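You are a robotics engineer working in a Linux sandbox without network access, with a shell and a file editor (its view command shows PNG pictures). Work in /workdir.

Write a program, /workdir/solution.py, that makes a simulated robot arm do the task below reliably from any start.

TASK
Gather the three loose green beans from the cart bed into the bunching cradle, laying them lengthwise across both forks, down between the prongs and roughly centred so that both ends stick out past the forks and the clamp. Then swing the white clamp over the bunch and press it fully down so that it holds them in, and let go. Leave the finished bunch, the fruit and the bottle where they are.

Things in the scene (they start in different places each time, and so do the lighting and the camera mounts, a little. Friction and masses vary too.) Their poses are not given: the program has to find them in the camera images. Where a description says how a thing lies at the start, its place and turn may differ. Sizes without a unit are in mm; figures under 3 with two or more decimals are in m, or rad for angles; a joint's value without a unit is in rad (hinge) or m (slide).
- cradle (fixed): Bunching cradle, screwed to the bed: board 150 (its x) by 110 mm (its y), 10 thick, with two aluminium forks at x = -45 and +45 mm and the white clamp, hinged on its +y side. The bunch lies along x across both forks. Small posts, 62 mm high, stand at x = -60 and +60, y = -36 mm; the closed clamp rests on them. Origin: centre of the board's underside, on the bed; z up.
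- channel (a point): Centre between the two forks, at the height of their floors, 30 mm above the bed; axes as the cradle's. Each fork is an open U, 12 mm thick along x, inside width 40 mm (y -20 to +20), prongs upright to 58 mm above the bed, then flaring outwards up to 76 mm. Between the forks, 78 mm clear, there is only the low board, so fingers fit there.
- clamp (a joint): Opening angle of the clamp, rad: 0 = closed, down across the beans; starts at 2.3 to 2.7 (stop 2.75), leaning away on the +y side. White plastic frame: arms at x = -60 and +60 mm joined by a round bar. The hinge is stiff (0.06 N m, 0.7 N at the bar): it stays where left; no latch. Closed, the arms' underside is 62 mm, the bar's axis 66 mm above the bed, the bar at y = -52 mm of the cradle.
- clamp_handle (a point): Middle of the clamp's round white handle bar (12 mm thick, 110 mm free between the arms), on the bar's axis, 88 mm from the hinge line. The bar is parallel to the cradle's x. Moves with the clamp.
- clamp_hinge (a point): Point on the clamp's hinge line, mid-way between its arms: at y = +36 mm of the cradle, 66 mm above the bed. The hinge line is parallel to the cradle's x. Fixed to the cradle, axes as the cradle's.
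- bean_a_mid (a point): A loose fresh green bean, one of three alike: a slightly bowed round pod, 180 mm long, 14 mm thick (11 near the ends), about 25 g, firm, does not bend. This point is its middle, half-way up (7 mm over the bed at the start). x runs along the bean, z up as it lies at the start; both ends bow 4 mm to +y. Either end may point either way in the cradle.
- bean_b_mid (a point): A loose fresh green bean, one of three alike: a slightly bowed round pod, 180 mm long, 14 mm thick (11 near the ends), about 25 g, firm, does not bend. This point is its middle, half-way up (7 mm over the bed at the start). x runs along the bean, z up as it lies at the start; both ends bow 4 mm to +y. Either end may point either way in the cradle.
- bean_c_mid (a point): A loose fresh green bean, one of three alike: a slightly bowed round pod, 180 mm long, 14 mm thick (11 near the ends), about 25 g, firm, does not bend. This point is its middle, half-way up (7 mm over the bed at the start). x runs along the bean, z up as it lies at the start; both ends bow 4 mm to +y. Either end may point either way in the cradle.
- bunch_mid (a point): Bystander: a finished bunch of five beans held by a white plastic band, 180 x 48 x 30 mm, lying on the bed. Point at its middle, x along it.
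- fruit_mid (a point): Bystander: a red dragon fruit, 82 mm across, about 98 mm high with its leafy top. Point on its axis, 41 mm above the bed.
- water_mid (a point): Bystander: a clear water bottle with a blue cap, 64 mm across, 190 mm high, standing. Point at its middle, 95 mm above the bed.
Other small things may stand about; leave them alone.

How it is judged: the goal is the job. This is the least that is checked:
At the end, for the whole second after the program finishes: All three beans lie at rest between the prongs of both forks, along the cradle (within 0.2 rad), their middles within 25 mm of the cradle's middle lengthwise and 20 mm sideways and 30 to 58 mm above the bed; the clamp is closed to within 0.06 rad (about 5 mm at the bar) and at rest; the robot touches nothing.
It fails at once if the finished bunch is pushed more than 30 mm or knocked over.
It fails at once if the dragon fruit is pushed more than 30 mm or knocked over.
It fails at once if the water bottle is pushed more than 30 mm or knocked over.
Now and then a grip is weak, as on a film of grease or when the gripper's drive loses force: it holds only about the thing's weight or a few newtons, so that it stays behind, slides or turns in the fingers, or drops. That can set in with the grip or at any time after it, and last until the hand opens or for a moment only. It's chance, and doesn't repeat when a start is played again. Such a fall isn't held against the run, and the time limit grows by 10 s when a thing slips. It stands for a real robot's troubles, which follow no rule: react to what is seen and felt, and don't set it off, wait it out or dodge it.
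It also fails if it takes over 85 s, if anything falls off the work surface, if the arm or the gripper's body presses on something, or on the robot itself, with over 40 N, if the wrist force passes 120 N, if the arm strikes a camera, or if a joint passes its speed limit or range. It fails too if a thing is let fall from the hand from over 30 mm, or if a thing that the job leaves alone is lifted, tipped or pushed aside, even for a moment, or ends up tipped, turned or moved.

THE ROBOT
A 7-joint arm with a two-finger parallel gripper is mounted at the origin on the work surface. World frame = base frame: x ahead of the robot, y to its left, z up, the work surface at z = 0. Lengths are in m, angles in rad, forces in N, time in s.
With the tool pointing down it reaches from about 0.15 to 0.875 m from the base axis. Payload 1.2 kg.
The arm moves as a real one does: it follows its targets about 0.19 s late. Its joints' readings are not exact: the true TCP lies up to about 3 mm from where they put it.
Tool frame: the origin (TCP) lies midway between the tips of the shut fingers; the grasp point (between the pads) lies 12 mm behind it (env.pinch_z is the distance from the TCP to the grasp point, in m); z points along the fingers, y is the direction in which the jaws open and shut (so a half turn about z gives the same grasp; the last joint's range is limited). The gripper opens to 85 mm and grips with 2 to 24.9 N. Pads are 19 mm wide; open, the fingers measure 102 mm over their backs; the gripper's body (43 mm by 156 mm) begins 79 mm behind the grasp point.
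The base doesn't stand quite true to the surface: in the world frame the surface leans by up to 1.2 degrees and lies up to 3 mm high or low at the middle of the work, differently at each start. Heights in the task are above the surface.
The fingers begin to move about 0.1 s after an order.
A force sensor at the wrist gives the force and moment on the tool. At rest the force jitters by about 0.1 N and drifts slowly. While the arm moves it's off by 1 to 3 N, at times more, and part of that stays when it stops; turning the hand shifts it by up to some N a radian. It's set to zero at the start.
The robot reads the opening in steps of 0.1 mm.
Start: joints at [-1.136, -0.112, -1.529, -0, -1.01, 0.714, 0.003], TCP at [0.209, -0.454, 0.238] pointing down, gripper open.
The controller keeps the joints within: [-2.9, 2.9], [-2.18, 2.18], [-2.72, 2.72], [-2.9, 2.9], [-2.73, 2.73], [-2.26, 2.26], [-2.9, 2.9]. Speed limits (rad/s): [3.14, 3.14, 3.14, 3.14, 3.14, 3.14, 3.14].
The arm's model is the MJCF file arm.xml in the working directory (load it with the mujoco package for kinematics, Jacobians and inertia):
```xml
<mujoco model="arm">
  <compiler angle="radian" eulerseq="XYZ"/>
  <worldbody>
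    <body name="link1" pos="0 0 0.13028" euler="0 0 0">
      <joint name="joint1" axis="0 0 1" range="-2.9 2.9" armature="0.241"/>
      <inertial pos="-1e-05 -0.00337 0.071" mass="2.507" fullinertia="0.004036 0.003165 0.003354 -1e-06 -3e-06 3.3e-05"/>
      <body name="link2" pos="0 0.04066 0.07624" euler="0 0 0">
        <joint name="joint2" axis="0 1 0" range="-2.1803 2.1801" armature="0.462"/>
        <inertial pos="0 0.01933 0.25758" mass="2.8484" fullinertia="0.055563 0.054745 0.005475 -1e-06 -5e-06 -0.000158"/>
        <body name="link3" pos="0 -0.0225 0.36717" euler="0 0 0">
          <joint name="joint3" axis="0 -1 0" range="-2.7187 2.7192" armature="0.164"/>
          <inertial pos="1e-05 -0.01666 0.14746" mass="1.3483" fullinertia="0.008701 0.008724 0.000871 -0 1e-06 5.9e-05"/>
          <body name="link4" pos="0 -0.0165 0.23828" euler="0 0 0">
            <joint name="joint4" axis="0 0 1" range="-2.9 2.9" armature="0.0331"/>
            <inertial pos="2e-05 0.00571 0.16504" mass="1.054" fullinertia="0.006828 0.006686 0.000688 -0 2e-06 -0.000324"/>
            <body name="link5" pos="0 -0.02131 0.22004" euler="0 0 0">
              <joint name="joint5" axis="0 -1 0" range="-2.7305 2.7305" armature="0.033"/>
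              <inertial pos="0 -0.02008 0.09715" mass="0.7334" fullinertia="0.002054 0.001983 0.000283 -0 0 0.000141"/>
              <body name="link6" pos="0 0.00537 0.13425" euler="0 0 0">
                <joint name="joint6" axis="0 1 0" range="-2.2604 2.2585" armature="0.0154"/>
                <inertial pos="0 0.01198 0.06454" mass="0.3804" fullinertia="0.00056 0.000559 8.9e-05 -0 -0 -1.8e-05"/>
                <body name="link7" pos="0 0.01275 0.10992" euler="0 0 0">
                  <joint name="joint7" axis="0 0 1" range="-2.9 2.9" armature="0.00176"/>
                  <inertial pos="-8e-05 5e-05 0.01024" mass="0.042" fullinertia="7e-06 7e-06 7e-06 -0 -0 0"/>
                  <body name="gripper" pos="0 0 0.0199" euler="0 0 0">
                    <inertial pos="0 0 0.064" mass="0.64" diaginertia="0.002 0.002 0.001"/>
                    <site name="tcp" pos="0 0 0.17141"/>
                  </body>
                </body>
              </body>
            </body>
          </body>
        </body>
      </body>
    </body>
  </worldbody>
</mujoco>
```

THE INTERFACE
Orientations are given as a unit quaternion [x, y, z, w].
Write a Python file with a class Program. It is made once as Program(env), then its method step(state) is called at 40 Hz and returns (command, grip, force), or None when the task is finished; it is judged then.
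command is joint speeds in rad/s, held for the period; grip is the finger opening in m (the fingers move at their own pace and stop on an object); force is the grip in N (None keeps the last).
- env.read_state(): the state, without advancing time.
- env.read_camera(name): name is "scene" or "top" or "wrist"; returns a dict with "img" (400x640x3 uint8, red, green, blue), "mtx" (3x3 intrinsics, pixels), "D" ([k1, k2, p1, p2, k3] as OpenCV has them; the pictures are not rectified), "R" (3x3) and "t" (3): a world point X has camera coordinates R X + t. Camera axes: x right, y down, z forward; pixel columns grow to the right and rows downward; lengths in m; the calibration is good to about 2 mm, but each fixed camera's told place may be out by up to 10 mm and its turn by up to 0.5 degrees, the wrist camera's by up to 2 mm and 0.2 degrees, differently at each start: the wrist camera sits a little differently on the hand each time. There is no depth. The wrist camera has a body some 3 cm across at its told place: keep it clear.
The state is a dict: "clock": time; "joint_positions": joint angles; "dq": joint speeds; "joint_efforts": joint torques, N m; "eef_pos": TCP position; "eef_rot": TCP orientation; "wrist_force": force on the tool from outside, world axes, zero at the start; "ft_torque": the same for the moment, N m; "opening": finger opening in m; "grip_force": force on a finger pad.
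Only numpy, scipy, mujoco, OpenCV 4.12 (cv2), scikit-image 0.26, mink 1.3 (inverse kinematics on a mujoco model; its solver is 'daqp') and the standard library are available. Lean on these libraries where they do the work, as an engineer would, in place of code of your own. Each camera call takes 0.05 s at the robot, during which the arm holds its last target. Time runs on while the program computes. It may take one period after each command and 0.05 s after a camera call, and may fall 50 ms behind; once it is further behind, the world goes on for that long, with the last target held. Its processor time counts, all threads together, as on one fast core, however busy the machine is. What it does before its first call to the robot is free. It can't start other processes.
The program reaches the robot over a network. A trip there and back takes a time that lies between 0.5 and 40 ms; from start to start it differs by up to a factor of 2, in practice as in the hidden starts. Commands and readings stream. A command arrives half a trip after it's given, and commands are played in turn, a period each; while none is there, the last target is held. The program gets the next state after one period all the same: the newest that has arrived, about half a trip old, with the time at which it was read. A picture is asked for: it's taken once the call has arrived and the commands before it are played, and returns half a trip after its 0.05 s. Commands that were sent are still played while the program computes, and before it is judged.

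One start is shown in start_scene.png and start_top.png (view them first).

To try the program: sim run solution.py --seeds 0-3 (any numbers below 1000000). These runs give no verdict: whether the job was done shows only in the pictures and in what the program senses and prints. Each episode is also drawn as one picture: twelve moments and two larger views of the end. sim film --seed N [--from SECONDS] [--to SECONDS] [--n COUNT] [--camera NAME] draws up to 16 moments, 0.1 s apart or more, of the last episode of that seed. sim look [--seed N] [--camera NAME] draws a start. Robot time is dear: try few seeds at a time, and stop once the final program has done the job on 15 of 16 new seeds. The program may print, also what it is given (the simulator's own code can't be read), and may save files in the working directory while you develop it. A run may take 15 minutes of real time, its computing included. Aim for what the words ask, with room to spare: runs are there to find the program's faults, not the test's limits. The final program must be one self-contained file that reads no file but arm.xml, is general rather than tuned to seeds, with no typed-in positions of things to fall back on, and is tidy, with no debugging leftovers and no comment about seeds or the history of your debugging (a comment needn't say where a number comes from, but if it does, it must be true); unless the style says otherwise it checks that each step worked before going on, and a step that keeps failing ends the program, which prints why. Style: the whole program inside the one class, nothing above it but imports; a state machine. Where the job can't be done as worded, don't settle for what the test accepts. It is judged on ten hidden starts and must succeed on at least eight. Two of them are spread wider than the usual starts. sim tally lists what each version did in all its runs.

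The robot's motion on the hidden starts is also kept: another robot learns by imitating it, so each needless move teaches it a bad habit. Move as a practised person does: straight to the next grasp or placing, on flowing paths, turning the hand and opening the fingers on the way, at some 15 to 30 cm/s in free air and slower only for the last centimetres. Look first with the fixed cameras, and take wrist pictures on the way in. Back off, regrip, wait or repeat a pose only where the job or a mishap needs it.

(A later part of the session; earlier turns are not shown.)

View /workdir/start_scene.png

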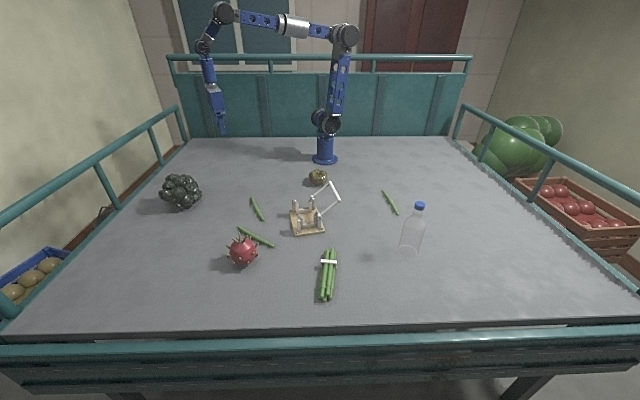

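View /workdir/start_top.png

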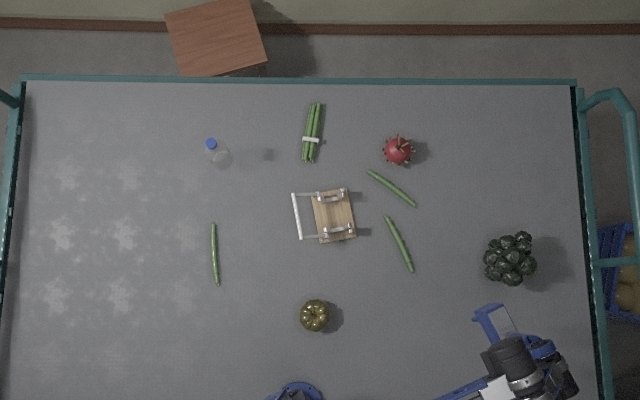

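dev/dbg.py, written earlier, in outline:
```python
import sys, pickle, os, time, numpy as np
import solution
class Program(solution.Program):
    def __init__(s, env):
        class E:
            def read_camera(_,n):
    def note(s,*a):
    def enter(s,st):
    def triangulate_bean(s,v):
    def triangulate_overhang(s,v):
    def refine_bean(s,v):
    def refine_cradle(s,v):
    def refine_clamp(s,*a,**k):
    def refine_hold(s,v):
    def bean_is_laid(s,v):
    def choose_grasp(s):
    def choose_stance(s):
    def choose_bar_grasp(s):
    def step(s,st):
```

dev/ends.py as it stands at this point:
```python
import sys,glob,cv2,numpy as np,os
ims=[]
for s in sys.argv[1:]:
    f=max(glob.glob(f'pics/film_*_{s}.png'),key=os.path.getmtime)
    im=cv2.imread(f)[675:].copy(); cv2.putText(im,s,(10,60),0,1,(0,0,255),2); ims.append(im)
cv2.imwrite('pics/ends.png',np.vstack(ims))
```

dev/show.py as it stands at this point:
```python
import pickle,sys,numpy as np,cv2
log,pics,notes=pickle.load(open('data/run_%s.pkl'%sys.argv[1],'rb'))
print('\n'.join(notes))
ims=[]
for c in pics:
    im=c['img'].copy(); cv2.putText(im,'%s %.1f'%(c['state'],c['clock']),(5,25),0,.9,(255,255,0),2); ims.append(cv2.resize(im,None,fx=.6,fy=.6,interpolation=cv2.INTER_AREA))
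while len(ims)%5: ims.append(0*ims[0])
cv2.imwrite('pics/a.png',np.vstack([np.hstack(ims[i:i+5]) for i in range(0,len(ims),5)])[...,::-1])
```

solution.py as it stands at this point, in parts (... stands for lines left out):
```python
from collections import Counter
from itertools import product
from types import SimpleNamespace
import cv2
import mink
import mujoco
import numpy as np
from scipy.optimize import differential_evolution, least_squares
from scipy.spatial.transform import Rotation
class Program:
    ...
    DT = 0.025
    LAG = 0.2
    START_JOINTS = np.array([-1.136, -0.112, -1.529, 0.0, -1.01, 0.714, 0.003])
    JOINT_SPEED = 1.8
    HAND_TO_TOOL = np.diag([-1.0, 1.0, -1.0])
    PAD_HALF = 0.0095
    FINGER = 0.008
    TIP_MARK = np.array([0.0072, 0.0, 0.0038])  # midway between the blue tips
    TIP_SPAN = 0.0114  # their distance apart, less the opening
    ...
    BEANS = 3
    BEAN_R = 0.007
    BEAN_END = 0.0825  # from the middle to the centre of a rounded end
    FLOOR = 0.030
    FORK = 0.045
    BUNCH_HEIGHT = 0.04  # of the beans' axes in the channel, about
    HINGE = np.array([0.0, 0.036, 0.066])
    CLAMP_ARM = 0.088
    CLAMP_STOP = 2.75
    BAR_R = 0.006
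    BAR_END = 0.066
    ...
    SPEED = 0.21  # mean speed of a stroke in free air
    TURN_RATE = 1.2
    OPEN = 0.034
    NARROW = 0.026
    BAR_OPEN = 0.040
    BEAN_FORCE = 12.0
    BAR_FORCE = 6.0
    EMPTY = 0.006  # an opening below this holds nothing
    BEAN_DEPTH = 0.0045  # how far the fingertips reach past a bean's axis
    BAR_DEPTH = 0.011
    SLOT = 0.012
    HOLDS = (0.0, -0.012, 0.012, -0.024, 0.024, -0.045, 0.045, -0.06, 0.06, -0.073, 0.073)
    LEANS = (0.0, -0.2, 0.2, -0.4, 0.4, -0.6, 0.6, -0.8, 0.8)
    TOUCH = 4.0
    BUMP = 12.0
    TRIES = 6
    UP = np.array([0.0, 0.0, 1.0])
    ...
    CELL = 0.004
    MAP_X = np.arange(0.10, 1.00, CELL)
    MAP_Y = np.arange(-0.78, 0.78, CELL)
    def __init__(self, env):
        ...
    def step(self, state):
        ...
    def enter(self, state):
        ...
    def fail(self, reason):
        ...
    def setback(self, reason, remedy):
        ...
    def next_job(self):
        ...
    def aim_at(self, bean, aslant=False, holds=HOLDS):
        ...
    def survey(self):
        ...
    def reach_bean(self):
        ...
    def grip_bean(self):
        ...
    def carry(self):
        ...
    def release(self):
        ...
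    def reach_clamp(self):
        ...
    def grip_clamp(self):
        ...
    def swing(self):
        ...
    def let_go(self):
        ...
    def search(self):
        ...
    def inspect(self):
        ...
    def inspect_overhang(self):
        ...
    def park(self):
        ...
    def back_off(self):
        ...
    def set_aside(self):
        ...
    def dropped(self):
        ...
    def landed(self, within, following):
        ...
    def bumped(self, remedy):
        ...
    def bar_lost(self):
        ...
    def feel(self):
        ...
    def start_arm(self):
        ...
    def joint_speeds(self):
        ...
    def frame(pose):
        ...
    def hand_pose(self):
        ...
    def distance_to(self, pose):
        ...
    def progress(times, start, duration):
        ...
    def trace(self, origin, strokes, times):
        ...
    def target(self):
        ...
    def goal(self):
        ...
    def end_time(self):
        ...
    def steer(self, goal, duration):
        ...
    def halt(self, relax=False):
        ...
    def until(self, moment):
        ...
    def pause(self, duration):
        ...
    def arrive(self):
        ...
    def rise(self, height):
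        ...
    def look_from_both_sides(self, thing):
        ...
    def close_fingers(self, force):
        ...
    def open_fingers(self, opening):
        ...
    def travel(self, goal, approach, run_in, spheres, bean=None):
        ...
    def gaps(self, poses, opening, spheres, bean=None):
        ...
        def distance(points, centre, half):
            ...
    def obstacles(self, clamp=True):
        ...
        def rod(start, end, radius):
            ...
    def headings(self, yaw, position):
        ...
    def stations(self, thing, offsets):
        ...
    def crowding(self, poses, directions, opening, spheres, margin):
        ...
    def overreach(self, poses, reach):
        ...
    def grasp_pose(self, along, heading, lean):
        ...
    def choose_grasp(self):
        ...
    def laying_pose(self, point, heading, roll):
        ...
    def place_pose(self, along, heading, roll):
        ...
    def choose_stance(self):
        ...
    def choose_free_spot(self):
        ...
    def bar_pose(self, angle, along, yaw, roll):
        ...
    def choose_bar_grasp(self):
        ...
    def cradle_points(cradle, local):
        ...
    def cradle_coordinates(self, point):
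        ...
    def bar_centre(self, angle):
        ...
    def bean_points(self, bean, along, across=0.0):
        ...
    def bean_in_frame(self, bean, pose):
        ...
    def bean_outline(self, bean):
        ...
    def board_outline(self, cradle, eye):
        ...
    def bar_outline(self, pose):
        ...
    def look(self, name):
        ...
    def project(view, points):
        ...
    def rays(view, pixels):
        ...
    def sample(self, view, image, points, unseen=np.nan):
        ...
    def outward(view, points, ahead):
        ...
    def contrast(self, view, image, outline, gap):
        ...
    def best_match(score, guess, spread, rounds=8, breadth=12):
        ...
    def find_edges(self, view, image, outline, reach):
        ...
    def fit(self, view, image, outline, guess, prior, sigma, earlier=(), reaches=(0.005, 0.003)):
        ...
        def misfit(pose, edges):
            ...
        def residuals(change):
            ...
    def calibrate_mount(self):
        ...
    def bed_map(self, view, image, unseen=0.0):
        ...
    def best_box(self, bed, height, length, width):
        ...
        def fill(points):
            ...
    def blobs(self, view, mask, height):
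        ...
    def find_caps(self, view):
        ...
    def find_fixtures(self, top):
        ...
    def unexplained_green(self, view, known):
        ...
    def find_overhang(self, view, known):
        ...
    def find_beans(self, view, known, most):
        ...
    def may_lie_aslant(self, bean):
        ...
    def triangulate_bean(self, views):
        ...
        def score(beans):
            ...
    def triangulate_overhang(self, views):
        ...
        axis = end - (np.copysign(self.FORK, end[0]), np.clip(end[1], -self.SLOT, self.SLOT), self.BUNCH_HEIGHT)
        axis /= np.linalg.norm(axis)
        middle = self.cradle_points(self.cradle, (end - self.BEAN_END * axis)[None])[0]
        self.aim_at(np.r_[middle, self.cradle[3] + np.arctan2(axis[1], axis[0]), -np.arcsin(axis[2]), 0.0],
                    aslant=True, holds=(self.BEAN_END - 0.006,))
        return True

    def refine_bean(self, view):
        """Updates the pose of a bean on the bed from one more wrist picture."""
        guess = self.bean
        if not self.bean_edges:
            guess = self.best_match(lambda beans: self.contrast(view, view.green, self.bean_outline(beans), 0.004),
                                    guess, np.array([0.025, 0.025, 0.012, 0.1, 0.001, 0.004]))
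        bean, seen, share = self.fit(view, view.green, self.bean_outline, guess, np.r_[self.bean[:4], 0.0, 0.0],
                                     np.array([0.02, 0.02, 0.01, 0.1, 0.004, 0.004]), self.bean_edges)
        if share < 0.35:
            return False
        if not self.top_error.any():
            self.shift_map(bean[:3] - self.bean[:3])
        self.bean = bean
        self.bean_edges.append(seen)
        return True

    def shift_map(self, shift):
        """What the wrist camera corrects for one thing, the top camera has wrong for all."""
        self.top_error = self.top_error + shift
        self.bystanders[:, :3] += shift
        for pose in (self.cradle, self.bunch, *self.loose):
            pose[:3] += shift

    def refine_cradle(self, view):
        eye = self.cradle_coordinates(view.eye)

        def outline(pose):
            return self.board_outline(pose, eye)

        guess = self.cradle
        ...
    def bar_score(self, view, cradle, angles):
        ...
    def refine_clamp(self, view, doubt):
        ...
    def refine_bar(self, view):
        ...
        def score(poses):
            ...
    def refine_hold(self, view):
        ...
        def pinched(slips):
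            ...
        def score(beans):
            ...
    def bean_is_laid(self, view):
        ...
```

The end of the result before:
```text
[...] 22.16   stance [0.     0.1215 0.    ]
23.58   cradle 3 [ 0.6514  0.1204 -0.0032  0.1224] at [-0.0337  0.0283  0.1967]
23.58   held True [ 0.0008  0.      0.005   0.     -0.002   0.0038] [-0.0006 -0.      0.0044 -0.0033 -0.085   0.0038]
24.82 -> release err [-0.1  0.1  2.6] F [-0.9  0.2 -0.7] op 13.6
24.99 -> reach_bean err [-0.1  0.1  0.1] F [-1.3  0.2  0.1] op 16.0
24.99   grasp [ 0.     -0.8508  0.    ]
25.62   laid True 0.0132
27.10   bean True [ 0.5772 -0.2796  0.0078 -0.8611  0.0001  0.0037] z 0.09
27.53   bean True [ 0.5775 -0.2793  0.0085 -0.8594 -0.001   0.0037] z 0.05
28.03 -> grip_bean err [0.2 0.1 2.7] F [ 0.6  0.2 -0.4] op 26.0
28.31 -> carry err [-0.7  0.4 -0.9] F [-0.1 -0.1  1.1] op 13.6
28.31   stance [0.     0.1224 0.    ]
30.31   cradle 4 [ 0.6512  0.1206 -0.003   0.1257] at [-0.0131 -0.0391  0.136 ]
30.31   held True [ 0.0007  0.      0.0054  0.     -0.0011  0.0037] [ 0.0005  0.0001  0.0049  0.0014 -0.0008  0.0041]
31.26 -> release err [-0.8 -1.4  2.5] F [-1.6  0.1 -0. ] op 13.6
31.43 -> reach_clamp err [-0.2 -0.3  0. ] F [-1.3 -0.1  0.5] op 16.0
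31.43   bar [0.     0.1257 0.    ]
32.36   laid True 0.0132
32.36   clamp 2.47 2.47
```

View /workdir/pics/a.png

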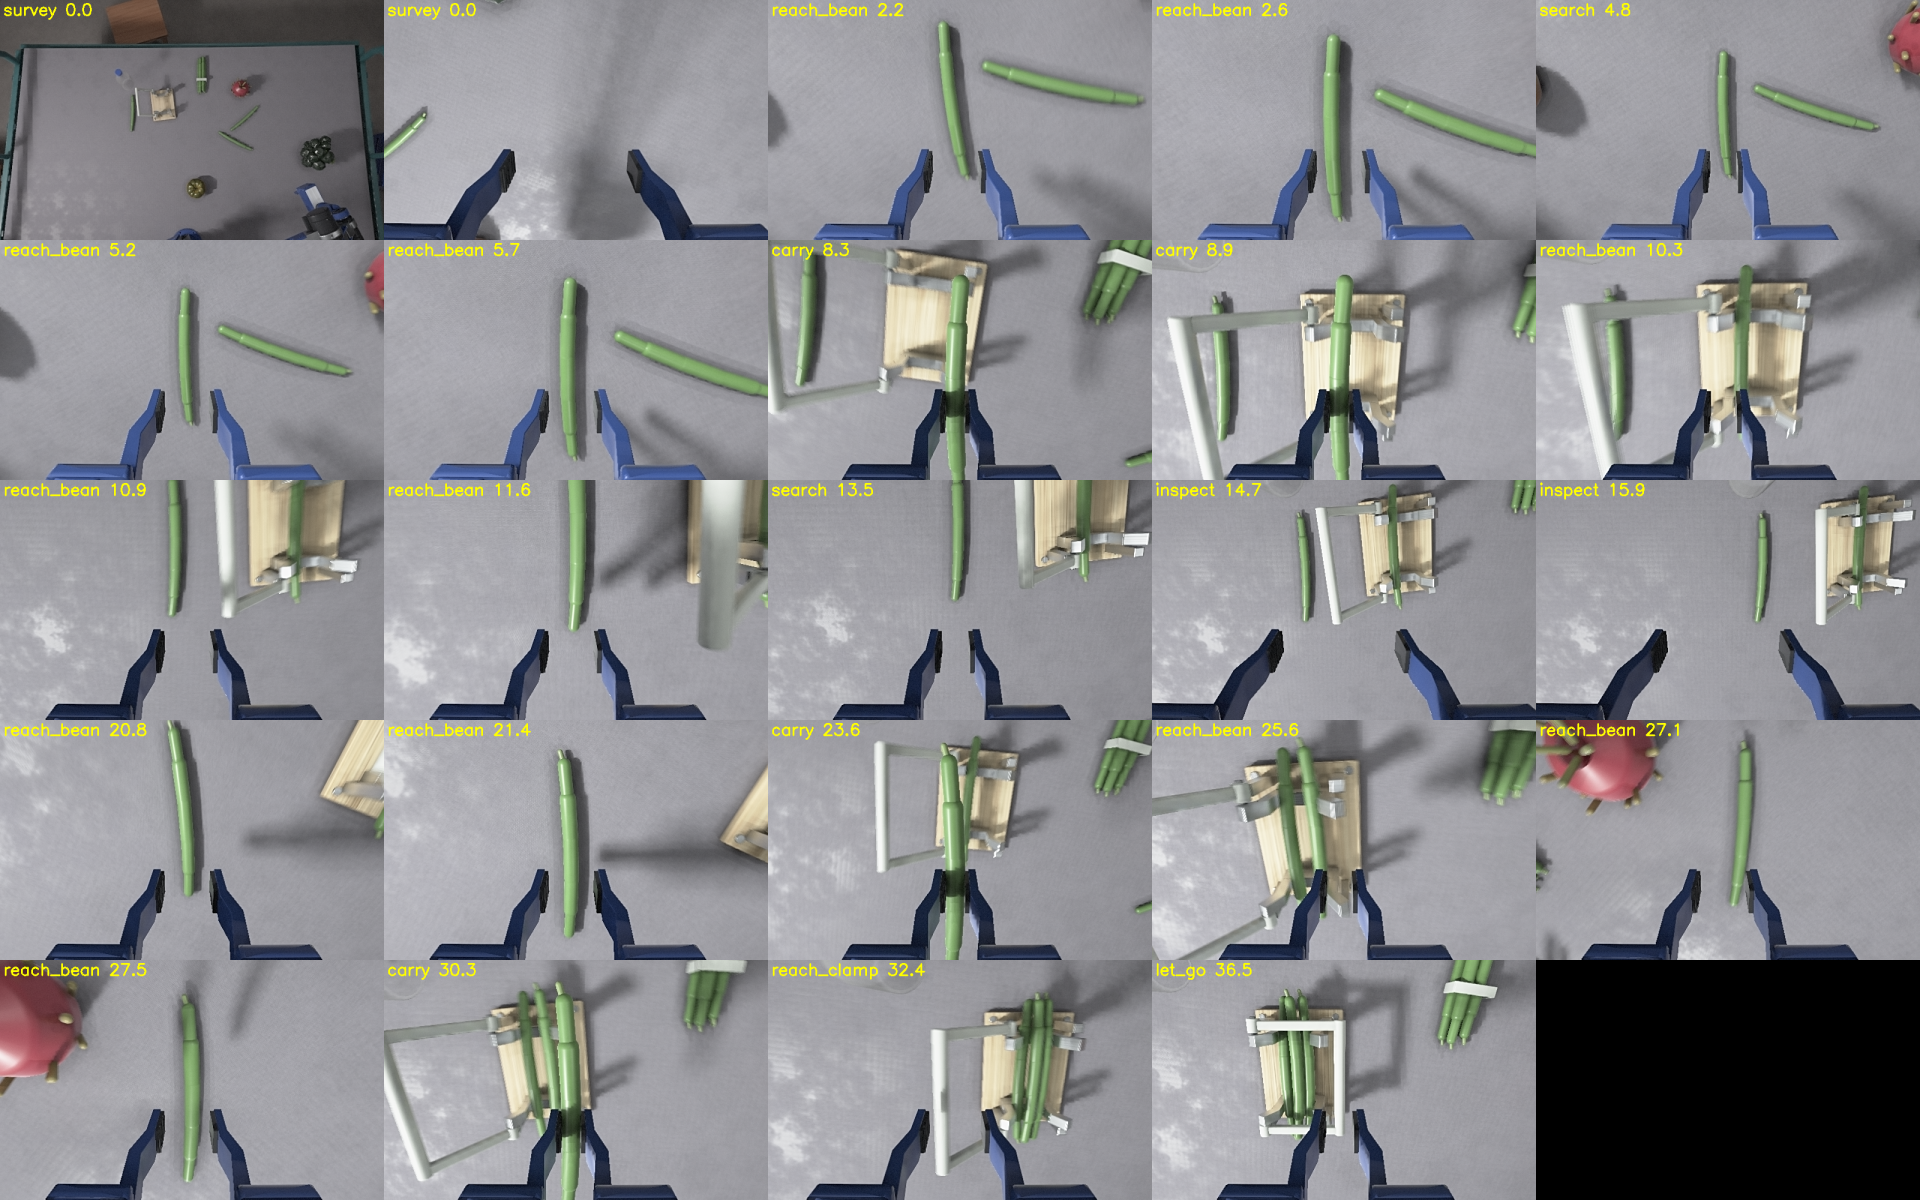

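```bash
cd /workdir && cp solution.py dev/v9.py && python - <<'E'
import sys; sys.path.insert(0,'dev')
s=open('solution.py').read()
a=s.index('    def refine_bean(self'); b=s.index('    def shift_map(self')
s=s[:a]+'''    def refine_bean(self, view):
        """Updates the pose of a bean on the bed from one more wrist picture.

        Only its full length tells its height. Failing that the hand aims low and stops on touch.
        """
        ends = self.bean_points(self.bean, np.array([-0.095, 0.095]))
        whole = np.isfinite(self.sample(view, view.green, ends)).all() or any(seen.whole for seen in self.bean_edges)
        guess, leeway = self.bean.copy(), 0.01 if whole else 1e-4
        if not self.bean_edges:
            guess[2] -= 0.0 if whole else 0.003
        prior = np.r_[guess[:4], 0.0, 0.0]
        if not self.bean_edges:
            guess = self.best_match(lambda beans: self.contrast(view, view.green, self.bean_outline(beans), 0.004),
                                    guess, np.array([0.025, 0.025, 1.2 * leeway, 0.1, 0.001, 0.004]))
        bean, seen, share = self.fit(view, view.green, self.bean_outline, guess, prior,
                                     np.array([0.02, 0.02, leeway, 0.1, 0.004, 0.004]), self.bean_edges)
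        if share < 0.35:
            return False
        if not self.top_error.any():
            self.shift_map(bean[:3] - self.bean[:3])
        self.bean, seen.whole = bean, whole
        self.bean_edges.append(seen)
        return True

'''+s[b:]
s=s.replace('''        guess, leeway = self.bean.copy(), 0.01 if whole else 1e-4
        if not self.bean_edges:
            guess[2] -= 0.0 if whole else 0.003
        prior = np.r_[guess[:4], 0.0, 0.0]
        if not self.bean_edges:
            guess = self''','''        guess, prior, leeway = self.bean, np.r_[self.bean[:4], 0.0, 0.0], 0.01 if whole else 1e-4
        if not self.bean_edges:
            prior[2] -= 0.0 if whole else 0.003
            guess = self''').replace('''                                    guess, np.array([0.025, 0.025, 1.2 * leeway''','''                                    prior, np.array([0.025, 0.025, 1.2 * leeway''')
open('solution.py','w').write(s)
E
cat > dev/re2.py <<'E'
import pickle,sys,numpy as np
sys.path.insert(0,'dev'); sys.path.insert(0,'.')
import dbg
class P(dbg.Program):
    def dump(s): pass
    def refine_bean(s,v):
        r=super().refine_bean(v); s.notes[-1]+=' whole %s'%(s.bean_edges[-1].whole if s.bean_edges else None); return r
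for n in sys.argv[1:]:
    log,pics,notes=pickle.load(open('data/run_%s.pkl'%n,'rb')); it=iter(pics)
    class E:
        def read_camera(s,name): return {k:v for k,v in next(it).items() if k not in('name','state','clock')}
    p=P(E())
    try:
        for l in log:
            if p.step(l) is None: break
    except Exception as e: print('exc',repr(e))
    old=[x for x in notes if '  bean ' in x]; new=[x for x in p.notes if '  bean ' in x]
    print(n)
    for a,b in zip(old,new): print(' ',a,'\n  ->',b)
E
OMP_NUM_THREADS=1 python dev/re2.py 9741 22288 18781; python - <<'E'
import pickle,glob,re
for f in sorted(glob.glob('/workdir/data/run_*')):
    notes=pickle.load(open(f,'rb'))[2]
    print(f[-9:],[round(float(n.split('[')[-1].strip(']').split()[4]),2) for n in notes if ' held ' in n])
E
```

```text
3.8 s, carry: the bean slipped out
12.3 s, grip_bean: the fingers missed the bean
Bunch clamped after 36.5 s.
9741
  2.17   bean True [ 0.4702 -0.2278  0.0111  1.0697  0.0003 -0.0038] z 0.102 
  -> 2.17   bean True [ 0.4702 -0.2278  0.0111  1.0697  0.0003 -0.0038] z 0.102 whole True
  2.62   bean True [ 0.4695 -0.2281  0.0107  1.0666  0.0003 -0.0038] z 0.051 
  -> 2.62   bean True [ 0.4695 -0.2281  0.0107  1.0666  0.0003 -0.0038] z 0.051 whole True
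  5.23   bean True [ 0.4663 -0.2267  0.0102  1.0671  0.0002 -0.0037] z 0.132 
  -> 5.23   bean True [ 0.4663 -0.2267  0.0102  1.0671  0.0002 -0.0037] z 0.132 whole True
  5.69   bean True [ 0.4661 -0.2266  0.0101  1.0666  0.0006 -0.0038] z 0.055 
  -> 5.69   bean True [ 0.4661 -0.2266  0.0101  1.0666  0.0006 -0.0038] z 0.055 whole True
  10.90   bean True [ 0.6078  0.2699  0.0021 -0.0008  0.      0.0039] z 0.144 
  -> 10.90   bean True [ 0.6074  0.27    0.0014 -0.0012  0.0001  0.0039] z 0.144 whole False
  11.55   bean True [0.612  0.2691 0.0106 0.0045 0.     0.0041] z 0.052 
  -> 11.55   bean True [0.6077 0.2694 0.0014 0.0043 0.0004 0.0042] z 0.052 whole False
  20.77   bean True [0.484  0.2759 0.0025 0.5554 0.0001 0.0037] z 0.073 
  -> 20.98   bean True [0.4837 0.2758 0.0005 0.5558 0.0011 0.0037] z 0.084 whole False
  21.38   bean True [ 0.4833  0.2754  0.0012  0.5555 -0.0003  0.0038] z 0.044 
  -> 21.58   bean True [ 0.4833  0.2754  0.0011  0.5556 -0.0003  0.0038] z 0.02 whole True
  27.10   bean True [ 0.5772 -0.2796  0.0078 -0.8611  0.0001  0.0037] z 0.09 
  -> 27.10   bean True [ 0.5772 -0.2796  0.0078 -0.8611  0.0001  0.0037] z 0.09 whole True
  27.53   bean True [ 0.5775 -0.2793  0.0085 -0.8594 -0.001   0.0037] z 0.05 
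  -> 27.53   bean True [ 0.5775 -0.2793  0.0085 -0.8594 -0.001   0.0037] z 0.05 whole True
Bunch clamped after 23.4 s.
22288
  2.44   bean True [ 0.5974 -0.2119  0.0105  0.8602  0.0003  0.0039] z 0.099 
  -> 2.44   bean True [ 0.5974 -0.2119  0.0105  0.8602  0.0003  0.0039] z 0.099 whole True
  2.87   bean True [ 0.597  -0.2122  0.0106  0.8592  0.0004  0.0039] z 0.052 
  -> 2.87   bean True [ 0.597  -0.2122  0.0106  0.8592  0.0004  0.0039] z 0.052 whole True
  8.07   bean True [ 0.5971  0.3378  0.0038 -0.459   0.0003 -0.0043] z 0.146 
  -> 8.07   bean True [ 0.5971  0.3378  0.0038 -0.459   0.0003 -0.0043] z 0.146 whole True
  8.68   bean True [ 0.5974  0.3369  0.0046 -0.4616 -0.0007 -0.0044] z 0.05 
  -> 8.68   bean True [ 0.5974  0.3369  0.0046 -0.4616 -0.0007 -0.0044] z 0.05 whole True
  14.04   bean True [ 0.6573 -0.258   0.0126  0.7368  0.0004 -0.004 ] z 0.097 
  -> 14.04   bean True [ 0.6573 -0.258   0.0126  0.7368  0.0004 -0.004 ] z 0.097 whole True
  14.47   bean True [ 0.6572 -0.2578  0.0124  0.735   0.0004 -0.0039] z 0.055 
  -> 14.47   bean True [ 0.6572 -0.2578  0.0124  0.735   0.0004 -0.0039] z 0.055 whole True
Bunch clamped after 23.2 s.
18781
  2.07   bean True [ 0.5781 -0.419   0.0013 -1.159   0.0002  0.0037] z 0.1 
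  -> 2.07   bean True [ 0.5781 -0.419   0.0013 -1.159   0.0002  0.0037] z 0.1 whole True
  2.49   bean True [ 0.578  -0.4189  0.0015 -1.1592  0.0003  0.0037] z 0.051 
  -> 2.49   bean True [ 0.578  -0.4189  0.0015 -1.1592  0.0003  0.0037] z 0.051 whole True
  7.78   bean True [ 0.5846 -0.2348  0.0011 -0.0977  0.     -0.0036] z 0.094 
  -> 7.78   bean True [ 0.5846 -0.2348  0.0011 -0.0977  0.     -0.0036] z 0.094 whole True
  8.21   bean True [ 0.5845 -0.2346  0.0021 -0.0933  0.     -0.0039] z 0.047 
  -> 8.21   bean True [ 0.5845 -0.2346  0.0021 -0.0933  0.     -0.0039] z 0.047 whole True
  13.29   bean True [ 0.4706  0.2748  0.0069 -0.0415  0.0001  0.0037] z 0.142 
  -> 13.29   bean True [ 0.4706  0.2748  0.0069 -0.0415  0.0001  0.0037] z 0.142 whole True
  13.90   bean True [ 0.4705  0.2745  0.0076 -0.0427 -0.0002  0.0038] z 0.054 
  -> 13.90   bean True [ 0.4705  0.2745  0.0076 -0.0427 -0.0002  0.0038] z 0.054 whole True
13838.pkl [0.0, 0.0, 0.0, -0.12, -1.14]
13839.pkl [0.0, 0.01, 0.0, -1.0, 0.41]
18781.pkl [0.0, 0.0, -0.0, -0.0]
18784.pkl [-0.0, -0.0, -0.01, 0.0]
20172.pkl [-0.0, 0.0, 0.0, 0.91]
20173.pkl [0.0, 0.01, 0.0, -1.0, 0.0]
22288.pkl [-0.0, -0.0, -0.01, -0.0]
25898.pkl [0.0, 0.01, 0.0, -0.0]
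25900.pkl [-0.0, -0.0, 0.0, -0.0, -0.0]
32499.pkl [0.08, 0.08, 0.0, 0.91]
32502.pkl [0.16, 0.16, -0.0, -0.81, -0.0]
32503.pkl [0.11, 0.11, -0.1, -0.57]
_5184.pkl [-0.0, 0.0, 0.0, -0.0]
_6386.pkl [0.0, 0.0, -0.0, -0.0]
_6388.pkl [0.0, -0.0, -0.01, -0.01]
_6389.pkl [-0.0, -0.0, -0.0, -0.01]
_6390.pkl [0.0, 0.0, 0.0, -0.01]
_6857.pkl [0.1, 0.1, 0.0, 0.86, -0.0]
_6858.pkl [0.16, 0.16, -0.0, -0.81]
_9741.pkl [0.0, 0.0, -0.09, -0.0]
```

```bash
cd /workdir && sed -i 's/np.array(\[-0.095, 0.095\])/np.array([-0.102, 0.102])/' solution.py && OMP_NUM_THREADS=1 python dev/re2.py 9741 22288 18781 | grep -e '->' | cut -c1-120; grep -n "def refine_bean" -A24 solution.py; awk 'length>120' solution.py; python -m pyflakes solution.py 2>&1 | head; sim run solution.py --seeds 310
```

```text
  -> 2.17   bean True [ 0.4702 -0.2278  0.0111  1.0697  0.0003 -0.0038] z 0.102 whole True
  -> 2.62   bean True [ 0.4695 -0.2281  0.0107  1.0666  0.0003 -0.0038] z 0.051 whole True
  -> 5.23   bean True [ 0.4663 -0.2267  0.0102  1.0671  0.0002 -0.0037] z 0.132 whole True
  -> 5.69   bean True [ 0.4661 -0.2266  0.0101  1.0666  0.0006 -0.0038] z 0.055 whole True
  -> 10.90   bean True [ 0.6074  0.27    0.0014 -0.0012  0.0001  0.0039] z 0.144 whole False
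  -> 11.55   bean True [0.6077 0.2694 0.0014 0.0043 0.0004 0.0042] z 0.052 whole False
  -> 20.98   bean True [0.4837 0.2758 0.0005 0.5558 0.0011 0.0037] z 0.084 whole False
  -> 21.58   bean True [ 0.4833  0.2754  0.0011  0.5556 -0.0003  0.0038] z 0.02 whole True
  -> 27.10   bean True [ 0.5772 -0.2796  0.0078 -0.8611  0.0001  0.0037] z 0.09 whole True
  -> 27.53   bean True [ 0.5775 -0.2793  0.0085 -0.8594 -0.001   0.0037] z 0.05 whole True
  -> 2.44   bean True [ 0.5974 -0.2119  0.0105  0.8602  0.0003  0.0039] z 0.099 whole True
  -> 2.87   bean True [ 0.597  -0.2122  0.0106  0.8592  0.0004  0.0039] z 0.052 whole True
  -> 8.07   bean True [ 0.5971  0.3378  0.0038 -0.459   0.0003 -0.0043] z 0.146 whole True
  -> 8.68   bean True [ 0.5974  0.3369  0.0046 -0.4616 -0.0007 -0.0044] z 0.05 whole True
  -> 14.04   bean True [ 0.6573 -0.258   0.0126  0.7368  0.0004 -0.004 ] z 0.097 whole True
  -> 14.47   bean True [ 0.6572 -0.2578  0.0124  0.735   0.0004 -0.0039] z 0.055 whole True
  -> 2.07   bean True [ 0.5781 -0.419   0.0013 -1.159   0.0002  0.0037] z 0.1 whole True
  -> 2.49   bean True [ 0.578  -0.4189  0.0015 -1.1592  0.0003  0.0037] z 0.051 whole True
  -> 7.78   bean True [ 0.5846 -0.2348  0.0011 -0.0977  0.     -0.0036] z 0.094 whole True
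  -> 8.21   bean True [ 0.5845 -0.2346  0.0021 -0.0933  0.     -0.0039] z 0.047 whole True
  -> 13.29   bean True [ 0.4706  0.2748  0.0069 -0.0415  0.0001  0.0037] z 0.142 whole True
  -> 13.90   bean True [ 0.4705  0.2745  0.0076 -0.0427 -0.0002  0.0038] z 0.054 whole True
1120:    def refine_bean(self, view):
1121-        """Updates the pose of a bean on the bed from one more wrist picture.
1122-
1123-        Only its full length tells its height. Failing that the hand aims low and stops on touch.
1124-        """
1125-        ends = self.bean_points(self.bean, np.array([-0.102, 0.102]))
1126-        whole = np.isfinite(self.sample(view, view.green, ends)).all() or any(seen.whole for seen in self.bean_edges)
1127-        guess, prior, leeway = self.bean, np.r_[self.bean[:4], 0.0, 0.0], 0.01 if whole else 1e-4
1128-        if not self.bean_edges:
1129-            prior[2] -= 0.0 if whole else 0.003
1130-            guess = self.best_match(lambda beans: self.contrast(view, view.green, self.bean_outline(beans), 0.004),
1131-                                    prior, np.array([0.025, 0.025, 1.2 * leeway, 0.1, 0.001, 0.004]))
1132-        bean, seen, share = self.fit(view, view.green, self.bean_outline, guess, prior,
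1133-                                     np.array([0.02, 0.02, leeway, 0.1, 0.004, 0.004]), self.bean_edges)
1134-        if share < 0.35:
1135-            return False
1136-        if not self.top_error.any():
1137-            self.shift_map(bean[:3] - self.bean[:3])
1138-        self.bean, seen.whole = bean, whole
1139-        self.bean_edges.append(seen)
1140-        return True
1141-
1142-    def shift_map(self, shift):
1143-        """What the wrist camera corrects for one thing, the top camera has wrong for all."""
1144-        self.top_error = self.top_error + shift
seed 310: ran (28.81 s, 0.05 s of it while the program computed)
  peaks (forces smoothed over 0.04 s; joint_speed as a share of its limit): {'wrist_N': 10.84, 'joint_speed': 0.38}
  printed:
    Bunch clamped after 27.4 s.
seed 310 drawn, picture: /workdir/pics/film_51_310.png
1 run
```

```bash
cd /workdir && md5sum solution.py && sim run solution.py --seeds 400-403 | grep -v drawn; python dev/ends.py 400 401 402 403
```

View /workdir/pics/ends.png

```text
653f7fb571032a2fb0f2358e597659c1  solution.py
seed 400: ran (23.77 s, 0.06 s of it while the program computed)
  peaks (forces smoothed over 0.04 s; joint_speed as a share of its limit): {'wrist_N': 10.64, 'joint_speed': 0.31}
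  printed:
    Bunch clamped after 22.4 s.
seed 401: ran (24.49 s, 0.06 s of it while the program computed)
  peaks (forces smoothed over 0.04 s; joint_speed as a share of its limit): {'wrist_N': 9.77, 'joint_speed': 0.38}
  printed:
    Bunch clamped after 23.1 s.
seed 402: ran (28.52 s, 0.06 s of it while the program computed)
  peaks (forces smoothed over 0.04 s; joint_speed as a share of its limit): {'wrist_N': 10.84, 'joint_speed': 0.46}
  printed:
    3.2 s, carry: the bean slipped out
    Bunch clamped after 27.1 s.
seed 403: ran (23.57 s, 0.05 s of it while the program computed)
  peaks (forces smoothed over 0.04 s; joint_speed as a share of its limit): {'wrist_N': 12.14, 'joint_speed': 0.56}
  printed:
    Bunch clamped after 22.2 s.
4 run
```

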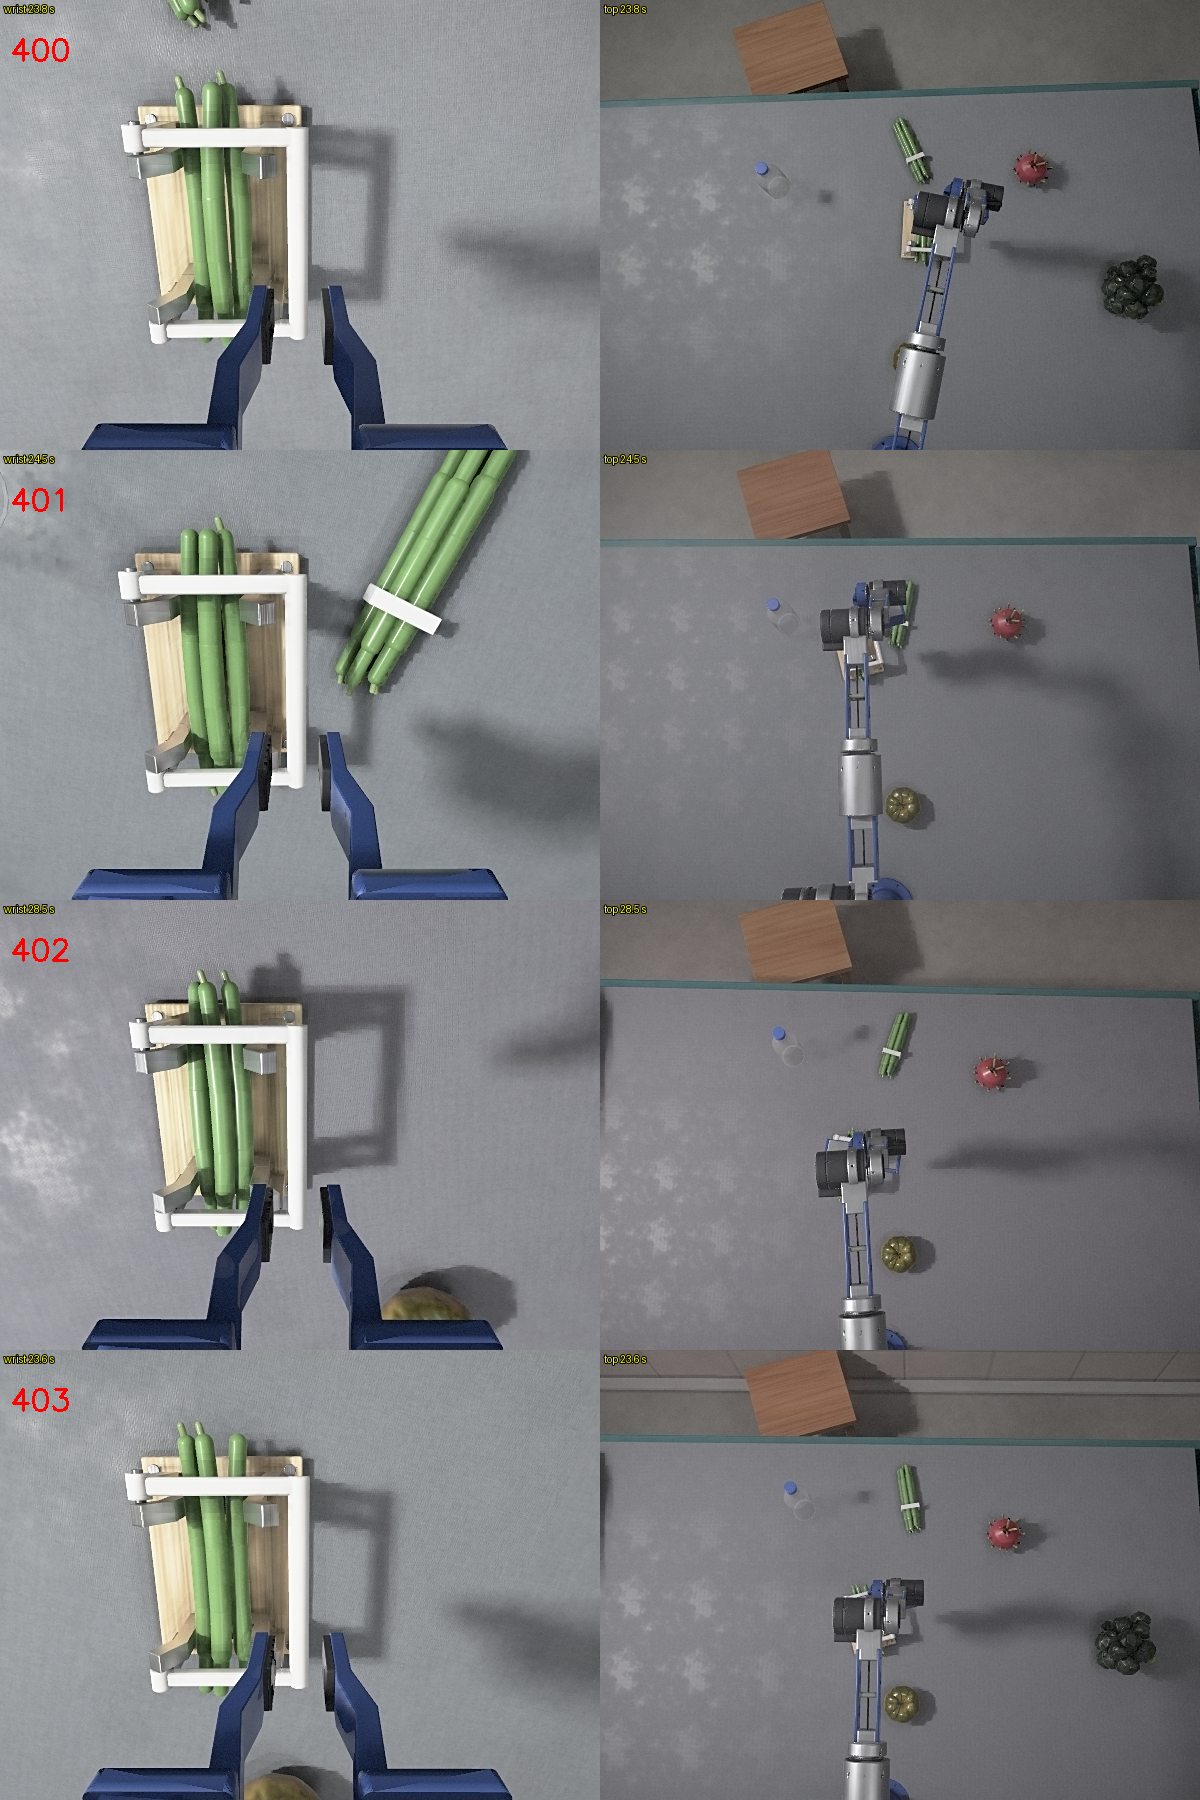

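```bash
cd /workdir && sim run solution.py --seeds 404-407 | grep -v drawn; python dev/ends.py 404 405 406 407
```

View /workdir/pics/ends.png

```text
seed 404: ran (24.25 s, 0.07 s of it while the program computed)
  peaks (forces smoothed over 0.04 s; joint_speed as a share of its limit): {'wrist_N': 11.97, 'joint_speed': 0.24}
  printed:
    Bunch clamped after 22.9 s.
seed 405: ran (36.72 s, 0.06 s of it while the program computed)
  peaks (forces smoothed over 0.04 s; joint_speed as a share of its limit): {'wrist_N': 16.55, 'joint_speed': 0.5}
  printed:
    6.3 s, reach_bean: the bean is not in the channel
    10.1 s, carry: the bean slipped out
    17.6 s, reach_bean: the bean is not where expected
    Bunch clamped after 35.3 s.
seed 406: ran (25.42 s, 0.07 s of it while the program computed)
  peaks (forces smoothed over 0.04 s; joint_speed as a share of its limit): {'wrist_N': 12.03, 'joint_speed': 0.47}
  printed:
    Bunch clamped after 24.0 s.
seed 407: ran (23.82 s, 0.07 s of it while the program computed)
  peaks (forces smoothed over 0.04 s; joint_speed as a share of its limit): {'wrist_N': 10.9, 'joint_speed': 0.52}
  printed:
    Bunch clamped after 22.4 s.
4 run
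```

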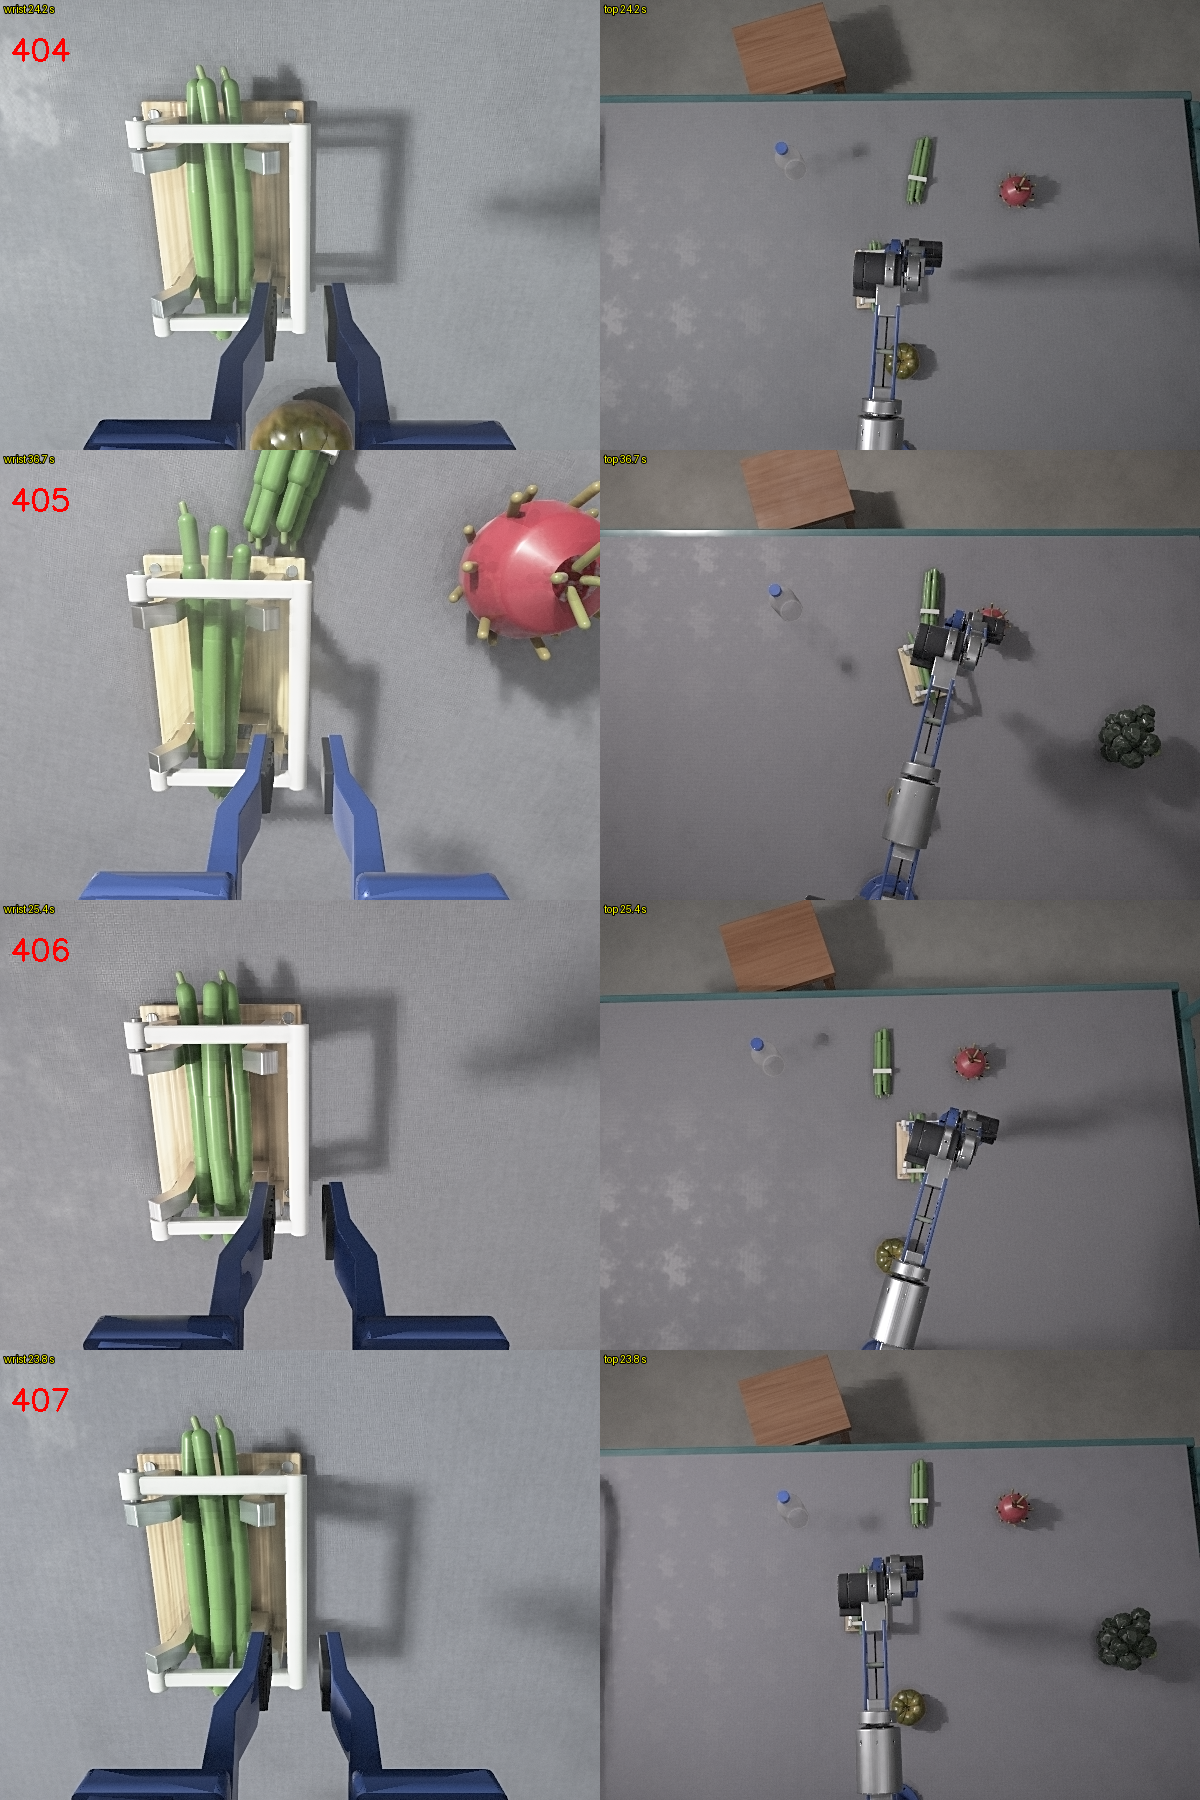

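```bash
cd /workdir && sim film --seed 405 --from 3 --to 10.5 --n 16 --camera wrist; sim film --seed 405 --from 10.5 --to 22 --n 16 --camera wrist; sim tally | tail -3
```

```text
picture: /workdir/pics/part_5_405.png
picture: /workdir/pics/part_6_405.png
version 9, dev/dbg.py: 4 runs, on seeds 201,203,310; peak wrist force 18 N, highest fall 3 mm, largest shift of a thing to be left alone 0 mm
version 10, solution.py: 12 runs, on seeds 300-311; peak wrist force 12 N, highest fall 5 mm, largest shift of a thing to be left alone 0 mm
version 11, solution.py as it stands: 9 runs, on seeds 310,400-407; peak wrist force 17 N, highest fall 4 mm, largest shift of a thing to be left alone 0 mm
```

View /workdir/pics/part_5_405.png

View /workdir/pics/part_6_405.png

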